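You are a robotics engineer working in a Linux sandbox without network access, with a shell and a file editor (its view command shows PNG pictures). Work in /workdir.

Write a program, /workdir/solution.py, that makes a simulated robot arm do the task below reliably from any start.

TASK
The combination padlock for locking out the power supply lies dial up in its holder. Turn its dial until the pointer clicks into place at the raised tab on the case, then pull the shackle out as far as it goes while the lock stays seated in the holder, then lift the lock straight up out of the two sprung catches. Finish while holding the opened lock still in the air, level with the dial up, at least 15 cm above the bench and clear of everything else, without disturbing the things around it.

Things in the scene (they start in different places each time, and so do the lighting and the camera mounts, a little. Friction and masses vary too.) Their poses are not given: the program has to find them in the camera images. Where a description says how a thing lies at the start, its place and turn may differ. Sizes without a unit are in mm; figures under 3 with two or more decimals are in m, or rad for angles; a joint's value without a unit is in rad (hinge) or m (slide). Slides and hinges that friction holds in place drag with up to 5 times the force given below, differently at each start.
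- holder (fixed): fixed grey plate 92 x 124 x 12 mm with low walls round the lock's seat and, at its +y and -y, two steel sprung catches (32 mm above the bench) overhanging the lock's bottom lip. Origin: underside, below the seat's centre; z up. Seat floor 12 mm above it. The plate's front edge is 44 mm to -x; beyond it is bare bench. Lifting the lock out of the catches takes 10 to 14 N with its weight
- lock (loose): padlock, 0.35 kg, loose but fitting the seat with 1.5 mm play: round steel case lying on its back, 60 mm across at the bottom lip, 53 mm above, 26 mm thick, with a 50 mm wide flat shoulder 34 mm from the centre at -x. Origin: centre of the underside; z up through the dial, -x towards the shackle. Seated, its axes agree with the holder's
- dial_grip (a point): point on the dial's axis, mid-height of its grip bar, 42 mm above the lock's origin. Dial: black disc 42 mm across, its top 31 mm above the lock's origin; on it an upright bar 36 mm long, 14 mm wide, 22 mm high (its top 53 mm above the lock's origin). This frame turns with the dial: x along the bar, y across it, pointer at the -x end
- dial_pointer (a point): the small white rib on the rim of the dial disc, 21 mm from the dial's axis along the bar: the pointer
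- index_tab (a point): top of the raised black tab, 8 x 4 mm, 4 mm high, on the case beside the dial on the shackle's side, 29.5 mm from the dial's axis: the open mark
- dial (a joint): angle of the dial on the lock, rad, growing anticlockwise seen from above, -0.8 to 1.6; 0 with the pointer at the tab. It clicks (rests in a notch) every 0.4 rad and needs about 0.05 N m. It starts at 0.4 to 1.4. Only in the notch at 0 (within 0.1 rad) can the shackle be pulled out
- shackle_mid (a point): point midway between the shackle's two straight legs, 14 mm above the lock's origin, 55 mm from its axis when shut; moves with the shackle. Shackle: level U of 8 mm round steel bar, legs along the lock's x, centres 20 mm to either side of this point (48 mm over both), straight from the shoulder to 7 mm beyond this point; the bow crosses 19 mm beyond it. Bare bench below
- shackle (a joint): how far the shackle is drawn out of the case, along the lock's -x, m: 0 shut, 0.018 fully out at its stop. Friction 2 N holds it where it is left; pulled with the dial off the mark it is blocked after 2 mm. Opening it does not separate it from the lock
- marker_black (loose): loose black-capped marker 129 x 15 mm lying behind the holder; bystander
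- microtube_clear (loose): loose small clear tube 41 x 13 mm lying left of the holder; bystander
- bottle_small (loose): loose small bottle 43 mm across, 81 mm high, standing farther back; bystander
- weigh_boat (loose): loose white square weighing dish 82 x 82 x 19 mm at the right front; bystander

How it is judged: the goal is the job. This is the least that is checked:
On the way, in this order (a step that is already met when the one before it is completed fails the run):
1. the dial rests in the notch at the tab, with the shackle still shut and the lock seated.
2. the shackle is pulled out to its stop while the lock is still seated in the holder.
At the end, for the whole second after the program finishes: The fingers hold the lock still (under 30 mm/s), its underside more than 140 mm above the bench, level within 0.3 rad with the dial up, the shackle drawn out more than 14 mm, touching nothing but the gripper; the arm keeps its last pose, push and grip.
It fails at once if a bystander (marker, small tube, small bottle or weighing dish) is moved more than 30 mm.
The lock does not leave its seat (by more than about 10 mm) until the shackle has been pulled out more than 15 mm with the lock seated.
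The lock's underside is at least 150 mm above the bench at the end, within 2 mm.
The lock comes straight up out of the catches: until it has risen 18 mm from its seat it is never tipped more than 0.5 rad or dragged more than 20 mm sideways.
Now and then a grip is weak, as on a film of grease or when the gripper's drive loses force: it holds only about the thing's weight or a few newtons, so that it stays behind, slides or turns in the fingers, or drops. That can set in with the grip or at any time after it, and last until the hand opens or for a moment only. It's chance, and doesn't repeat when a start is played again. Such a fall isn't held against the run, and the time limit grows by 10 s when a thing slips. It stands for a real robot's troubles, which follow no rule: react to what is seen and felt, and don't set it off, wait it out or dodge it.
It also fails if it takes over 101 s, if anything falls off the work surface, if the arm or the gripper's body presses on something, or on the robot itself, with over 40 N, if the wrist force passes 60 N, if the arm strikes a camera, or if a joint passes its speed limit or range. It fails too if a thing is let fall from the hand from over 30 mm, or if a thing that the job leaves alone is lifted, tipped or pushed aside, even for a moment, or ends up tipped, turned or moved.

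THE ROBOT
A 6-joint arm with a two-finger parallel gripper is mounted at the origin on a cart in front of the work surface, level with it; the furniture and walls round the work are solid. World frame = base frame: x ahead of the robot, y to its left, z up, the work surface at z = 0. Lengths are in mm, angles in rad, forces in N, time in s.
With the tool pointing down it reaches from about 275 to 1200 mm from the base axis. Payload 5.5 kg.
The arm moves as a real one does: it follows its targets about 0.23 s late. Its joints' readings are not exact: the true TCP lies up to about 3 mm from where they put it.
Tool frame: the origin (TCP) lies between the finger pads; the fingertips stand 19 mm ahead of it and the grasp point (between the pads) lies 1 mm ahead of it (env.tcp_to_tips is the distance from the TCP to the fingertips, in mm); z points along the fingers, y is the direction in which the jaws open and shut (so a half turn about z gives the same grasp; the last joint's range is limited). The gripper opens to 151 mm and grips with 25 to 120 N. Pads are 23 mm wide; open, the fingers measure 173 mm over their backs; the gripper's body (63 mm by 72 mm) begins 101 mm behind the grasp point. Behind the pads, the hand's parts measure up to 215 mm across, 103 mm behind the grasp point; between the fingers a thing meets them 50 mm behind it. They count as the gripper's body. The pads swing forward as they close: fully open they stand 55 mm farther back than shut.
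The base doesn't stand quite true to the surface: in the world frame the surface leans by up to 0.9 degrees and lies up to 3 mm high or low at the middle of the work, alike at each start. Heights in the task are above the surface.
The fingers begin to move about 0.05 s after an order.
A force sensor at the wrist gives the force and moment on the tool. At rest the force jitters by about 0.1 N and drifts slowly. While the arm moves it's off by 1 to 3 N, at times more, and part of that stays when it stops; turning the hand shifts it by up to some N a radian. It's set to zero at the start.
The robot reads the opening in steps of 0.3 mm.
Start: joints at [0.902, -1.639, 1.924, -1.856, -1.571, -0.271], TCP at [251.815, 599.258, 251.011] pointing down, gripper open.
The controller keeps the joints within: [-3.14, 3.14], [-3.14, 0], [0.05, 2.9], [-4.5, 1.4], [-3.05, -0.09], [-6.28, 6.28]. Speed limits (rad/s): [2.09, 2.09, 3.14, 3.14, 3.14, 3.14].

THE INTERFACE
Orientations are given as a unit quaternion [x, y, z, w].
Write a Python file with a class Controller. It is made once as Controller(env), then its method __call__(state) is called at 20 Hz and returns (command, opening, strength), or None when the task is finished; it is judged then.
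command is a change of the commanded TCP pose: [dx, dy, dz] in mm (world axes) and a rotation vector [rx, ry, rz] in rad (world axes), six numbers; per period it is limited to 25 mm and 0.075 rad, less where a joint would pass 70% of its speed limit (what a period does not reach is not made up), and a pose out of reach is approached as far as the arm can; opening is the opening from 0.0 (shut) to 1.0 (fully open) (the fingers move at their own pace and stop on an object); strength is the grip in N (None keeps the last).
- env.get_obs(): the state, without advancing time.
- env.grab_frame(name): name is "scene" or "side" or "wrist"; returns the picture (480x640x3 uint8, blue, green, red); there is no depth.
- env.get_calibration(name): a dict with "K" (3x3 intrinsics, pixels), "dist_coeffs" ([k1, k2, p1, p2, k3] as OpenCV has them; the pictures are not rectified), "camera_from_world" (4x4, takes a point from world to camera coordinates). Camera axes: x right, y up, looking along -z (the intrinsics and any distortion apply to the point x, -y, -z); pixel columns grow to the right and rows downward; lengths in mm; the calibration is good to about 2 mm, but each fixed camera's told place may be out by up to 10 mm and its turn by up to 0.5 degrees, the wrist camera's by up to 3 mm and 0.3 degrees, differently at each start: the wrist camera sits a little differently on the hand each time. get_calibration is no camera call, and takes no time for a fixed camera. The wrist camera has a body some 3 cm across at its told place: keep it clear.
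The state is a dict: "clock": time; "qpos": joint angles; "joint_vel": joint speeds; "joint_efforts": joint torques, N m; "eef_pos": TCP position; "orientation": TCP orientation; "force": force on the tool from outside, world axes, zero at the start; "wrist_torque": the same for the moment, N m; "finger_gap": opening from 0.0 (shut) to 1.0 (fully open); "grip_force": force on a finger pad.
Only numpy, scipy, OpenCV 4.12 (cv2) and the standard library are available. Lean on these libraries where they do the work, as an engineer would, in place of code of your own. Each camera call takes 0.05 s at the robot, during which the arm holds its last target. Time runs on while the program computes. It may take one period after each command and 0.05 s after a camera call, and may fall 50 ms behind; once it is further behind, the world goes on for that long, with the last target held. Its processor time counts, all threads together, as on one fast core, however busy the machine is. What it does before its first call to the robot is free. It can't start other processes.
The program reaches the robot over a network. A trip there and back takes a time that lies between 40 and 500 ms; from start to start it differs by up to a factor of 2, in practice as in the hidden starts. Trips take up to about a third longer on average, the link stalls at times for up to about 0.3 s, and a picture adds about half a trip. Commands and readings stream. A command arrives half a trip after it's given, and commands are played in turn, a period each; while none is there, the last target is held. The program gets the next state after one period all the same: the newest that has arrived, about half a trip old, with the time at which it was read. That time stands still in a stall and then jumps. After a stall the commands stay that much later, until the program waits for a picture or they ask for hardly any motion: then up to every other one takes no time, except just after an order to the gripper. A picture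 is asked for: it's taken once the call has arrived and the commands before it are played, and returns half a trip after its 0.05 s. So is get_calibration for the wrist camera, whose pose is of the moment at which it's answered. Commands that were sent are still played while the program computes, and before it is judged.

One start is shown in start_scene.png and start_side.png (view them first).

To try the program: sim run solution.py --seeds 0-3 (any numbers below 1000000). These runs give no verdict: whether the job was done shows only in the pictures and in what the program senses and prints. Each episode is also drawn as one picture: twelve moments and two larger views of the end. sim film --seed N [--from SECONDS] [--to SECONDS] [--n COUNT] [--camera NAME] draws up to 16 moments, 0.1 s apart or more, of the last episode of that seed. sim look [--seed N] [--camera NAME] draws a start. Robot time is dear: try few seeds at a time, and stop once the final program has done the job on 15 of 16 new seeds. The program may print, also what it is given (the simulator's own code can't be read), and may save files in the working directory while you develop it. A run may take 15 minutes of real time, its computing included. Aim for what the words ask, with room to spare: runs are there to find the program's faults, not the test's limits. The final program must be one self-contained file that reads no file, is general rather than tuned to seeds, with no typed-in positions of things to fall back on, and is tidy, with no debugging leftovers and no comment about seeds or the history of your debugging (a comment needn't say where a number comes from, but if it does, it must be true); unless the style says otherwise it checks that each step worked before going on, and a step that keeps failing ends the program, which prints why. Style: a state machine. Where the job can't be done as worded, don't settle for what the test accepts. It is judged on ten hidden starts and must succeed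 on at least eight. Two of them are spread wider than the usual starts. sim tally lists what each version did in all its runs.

View /workdir/start_scene.png

View /workdir/start_side.png

```bash
cd /workdir; ls -la; sim --help; sim run --help; sim look --help; sim film --help; nproc; python3 -c "import cv2,scipy;print(cv2.__version__,scipy.__version__)"
```

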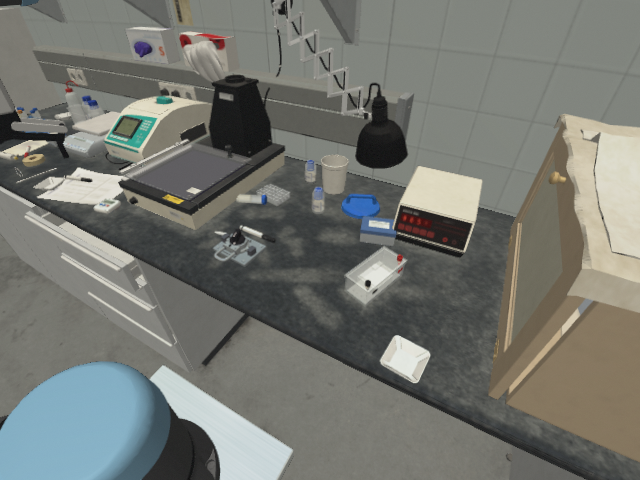

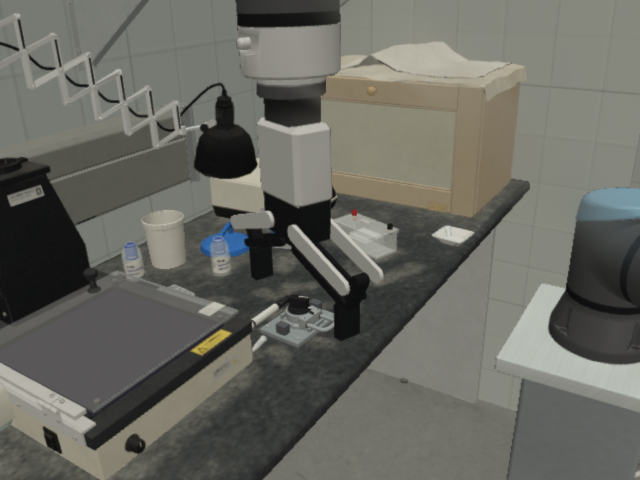

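```text
total 728
drwxr-xr-x  3 agent agent   4096 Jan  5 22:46 .
drwxr-xr-x 23 root  root    4096 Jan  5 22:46 ..
drwxr-xr-x  2 agent agent   4096 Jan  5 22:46 pics
-rw-r--r--  1 agent agent 408800 Jan  1  1970 start_scene.png
-rw-r--r--  1 agent agent 322191 Jan  1  1970 start_side.png
usage: sim [-h] {run,look,film,tally} ...

positional arguments:
  {run,look,film,tally}

options:
  -h, --help            show this help message and exit
usage: sim run [-h] [--seeds SEEDS] [--film] program

positional arguments:
  program

options:
  -h, --help     show this help message and exit
  --seeds SEEDS
  --film
usage: sim look [-h] [--seed SEED] [--camera CAMERA]

options:
  -h, --help       show this help message and exit
  --seed SEED
  --camera CAMERA
usage: sim film [-h] [--seed SEED] [--from START] [--to STOP] [--n N]
                [--camera CAMERA]

options:
  -h, --help       show this help message and exit
  --seed SEED
  --from START
  --to STOP
  --n N
  --camera CAMERA
4
4.12.0 1.16.1
```

```bash
cd /workdir; for s in 0 1 2 3; do sim look --seed $s --camera scene; done; sim look --seed 0 --camera wrist; sim look --seed 1; ls pics
cat > probe.py <<'E'
import numpy as np, cv2, pickle, time
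np.set_printoptions(precision=4,suppress=True)
class Controller:
    def __init__(s,env):
        s.env=env
    def __call__(s,st):
        print(st, s.env.tcp_to_tips)
        d={'st':st}
        for n in ['scene','side','wrist']:
            d[n]=(s.env.grab_frame(n),s.env.get_calibration(n)); print(n,d[n][1], s.env.get_obs()['clock'])
        pickle.dump(d,open('data/start_%d.pkl'%(time.time()*1000),'wb'))
        return None
E
mkdir -p data; sim run probe.py --seeds 0; ls data
```

```text
picture: /workdir/pics/look_1.png
picture: /workdir/pics/look_2.png
picture: /workdir/pics/look_3.png
picture: /workdir/pics/look_4.png
picture: /workdir/pics/look_5.png
picture: /workdir/pics/look_6.png
look_1.png
look_2.png
look_3.png
look_4.png
look_5.png
look_6.png
seed 0: ran (3.54 s)
  peaks (forces smoothed over 0.04 s; joint_speed as a share of its limit): {'wrist_N': 0.04, 'joint_speed': 0.0}
  printed:
    {'clock': 0.0, 'qpos': array([ 0.902 , -1.6387,  1.9242, -1.8563, -1.5708, -0.271 ]), 'joint_vel': array([ 0.0004, -0.0003, -0.0009,  0.0001, -0.0009,  0.    ]), 'joint_efforts': array([  0.3981, -40.6899, -47.0675,  -4.538 ,   0.007 ,   0.0154]), 'eef_pos': array([251.8145, 599.2529, 251.0067]), 'orientation': array([ 0.8329,  0.5535, -0.    ,  0.    ]), 'force': array([0., 0., 0.]), 'wrist_torque': array([-0.    , -0.0007,  0.0004]), 'grip_force': 0.0, 'finger_gap': 1.0005039787798409} 19.0
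    scene {'K': array([[318.4908,   0.    , 318.7644],
           [  0.    , 318.4908, 240.1846],
           [  0.    ,   0.    ,   1.    ]]), 'dist_coeffs': array([-0.0411,  0.    ,  0.    ,  0.    ,  0.    ]), 'camera_from_world': array([[   0.4505,   -0.8923,   -0.0306, -240.5529],
           [   0.5642,    0.2579,    0.7843, -378.9868],
           [  -0.6919,   -0.3706,    0.6196, -467.3787],
           [   0.    ,    0.    ,    0.    ,    1.    ]])} 0.425
    side {'K': array([[600.8049,   0.    , 321.5418],
           [  0.    , 600.8049, 248.5806],
           [  0.    ,   0.    ,   1.    ]]), 'dist_coeffs': array([-0.0733,  0.    ,  0.    ,  0.    ,  0.    ]), 'camera_from_world': array([[   -0.8481,    -0.5294,    -0.0213,   507.2369],
           [    0.189 ,    -0.3399,     0.9213,  -154.4678],
           [   -0.495 ,     0.7773,     0.3883, -1086.8248],
           [    0.    ,     0.    ,     0.    ,     1.    ]])} 1.0167
    wrist {'K': array([[473.7957,   0.    , 321.6003],
           [  0.    , 473.7957, 245.8391],
           [  0.    ,   0.    ,   1.    ]]), 'dist_coeffs': array([-0.0509,  0.    ,  0.    ,  0.    ,  0.    ]), 'camera_from_world': array([[   0.9219,   -0.3873,    0.0012,  -17.6521],
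           [   0.3685,    0.8762,   -0.3105, -553.9758],
           [   0.1192,    0.2867,    0.9506, -660.4759],
           [   0.    ,    0.    ,    0.    ,    1.    ]])} 2.0583
1 run
start_1799214576082.pkl
```

```bash
cd /workdir; python3 -c "
import cv2,numpy as np
I=[cv2.imread('pics/look_%d.png'%i) for i in range(1,7)];print([i.shape for i in I])
I=[cv2.resize(i,(640,480)) for i in I]
cv2.imwrite('m.png',np.vstack([np.hstack(I[:2]),np.hstack(I[2:4]),np.hstack(I[4:])]))"
```

View /workdir/m.png

```text
[(480, 640, 3), (480, 640, 3), (480, 640, 3), (480, 640, 3), (480, 640, 3), (480, 640, 3)]
```

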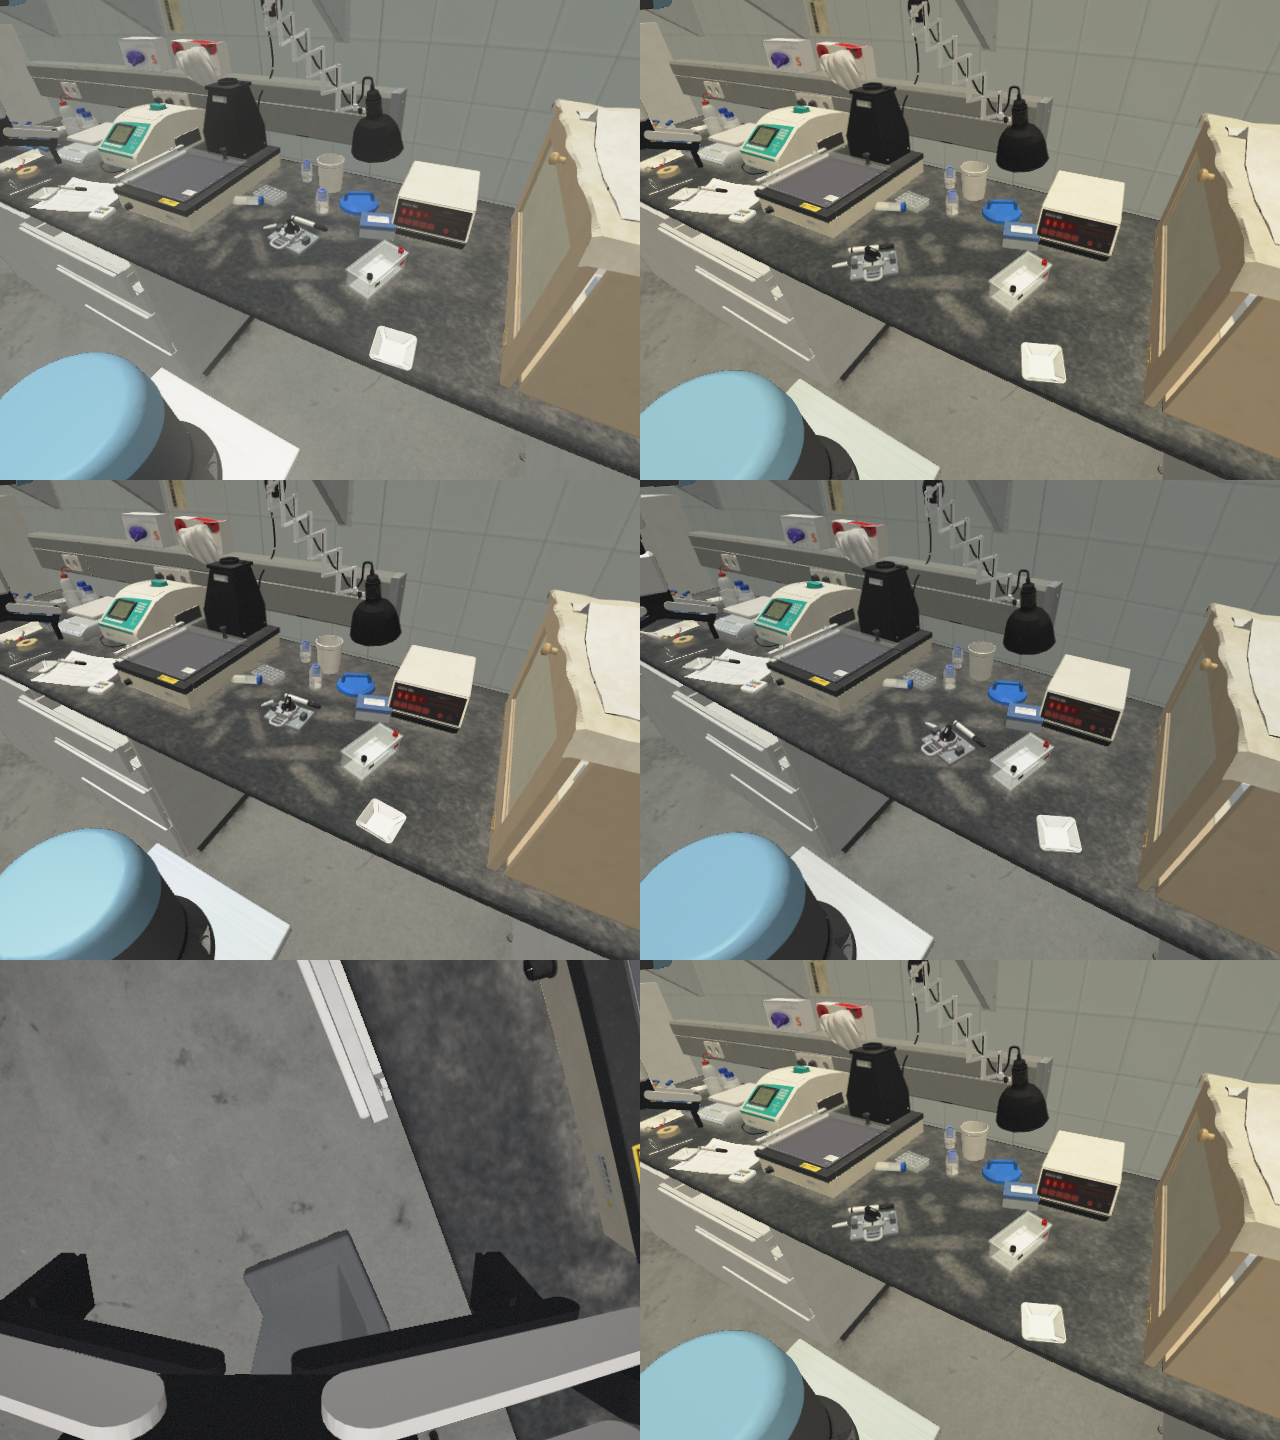

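```bash
cd /workdir; cat > g.py <<'E'
import pickle,glob,numpy as np,cv2
from scipy.spatial.transform import Rotation as R
np.set_printoptions(precision=3,suppress=True)
d=pickle.load(open(sorted(glob.glob('data/start*'))[0],'rb'))
T=np.eye(4);T[:3,:3]=R.from_quat(d['st']['orientation']).as_matrix();T[:3,3]=d['st']['eef_pos']
print(T);print(np.linalg.inv(T)@np.linalg.inv(d['wrist'][1]['camera_from_world']))
o=[]
for n in['scene','side']:
    im,c=d[n];M=c['camera_from_world'];print(np.linalg.inv(M)[:3,3])
    X,Y=np.meshgrid(np.arange(1000,300,-1.),np.arange(450,-350,-1.),indexing='ij')
    P=np.stack([X,Y,0*X+12],-1).reshape(-1,3)@M[:3,:3].T+M[:3,3]
    P*=[1,-1,-1]
    uv=cv2.projectPoints(P,np.zeros(3),np.zeros(3),c['K'],c['dist_coeffs'])[0].reshape(*X.shape,2).astype('f4')
    o.append(cv2.remap(im,uv,None,cv2.INTER_CUBIC))
cv2.imwrite('m.png',np.hstack(o))
E
python3 g.py
```

View /workdir/m.png

```text
[[  0.387   0.922  -0.    251.815]
 [  0.922  -0.387  -0.    599.253]
 [ -0.      0.     -1.    251.007]
 [  0.      0.      0.      1.   ]]
[[   0.       0.951    0.311   81.681]
 [   1.       0.      -0.001   17.066]
 [  -0.001    0.311   -0.951 -204.804]
 [   0.       0.       0.       1.   ]]
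[  -1.176 -290.095  579.468]
[ -78.574 1060.829  575.158]
```

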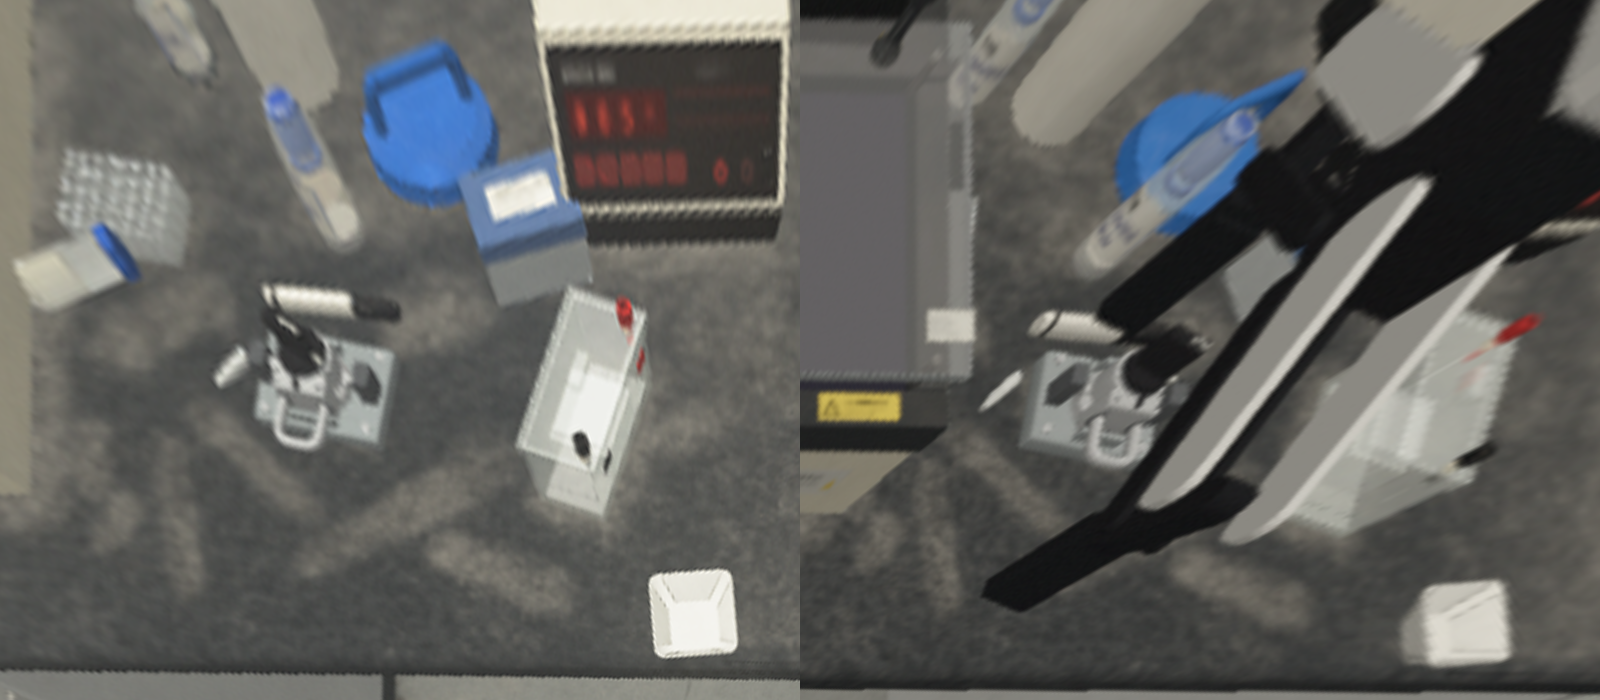

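```bash
cd /workdir; cat > g2.py <<'E'
import pickle,glob,numpy as np,cv2
np.set_printoptions(precision=1,suppress=True)
d=pickle.load(open(sorted(glob.glob('data/start*'))[0],'rb'))
def ray(n,uv):
    c=d[n][1];T=np.linalg.inv(c['camera_from_world']);x,y=cv2.undistortPoints(np.float64([[uv]]),c['K'],c['dist_coeffs']).ravel()
    v=T[:3,:3]@[x,-y,-1];return T[:3,3],v/np.linalg.norm(v)
def tri(a,b):
    (o,u),(p,v)=ray('scene',a),ray('side',b);t=np.linalg.lstsq(np.c_[u,-v],p-o,rcond=None)[0];return o+t[0]*u,p+t[1]*v,t
print(tri((378,150),(226,168)),tri((372,100),(224,100)))
for uv in[(292,240),(232,262),(290,235),(310,262),(238,248)]:
    o,u=ray('scene',uv);print(o+u*(20-o[2])/u[2])
E
python3 g2.py
```

```text
(array([889.4, -26.5, 197. ]), array([886.8, -26.6, 191. ]), array([1004.4, 1504. ])) (array([856. ,  -8.5, 346.9]), array([859.6,  -8.1, 360.8]), array([ 931.8, 1438.3]))
[592.5 114.4  20. ]
[444.6 211.8  20. ]
[610.4 131.7  20. ]
[531.9  23.9  20. ]
[498.3 233.9  20. ]
```

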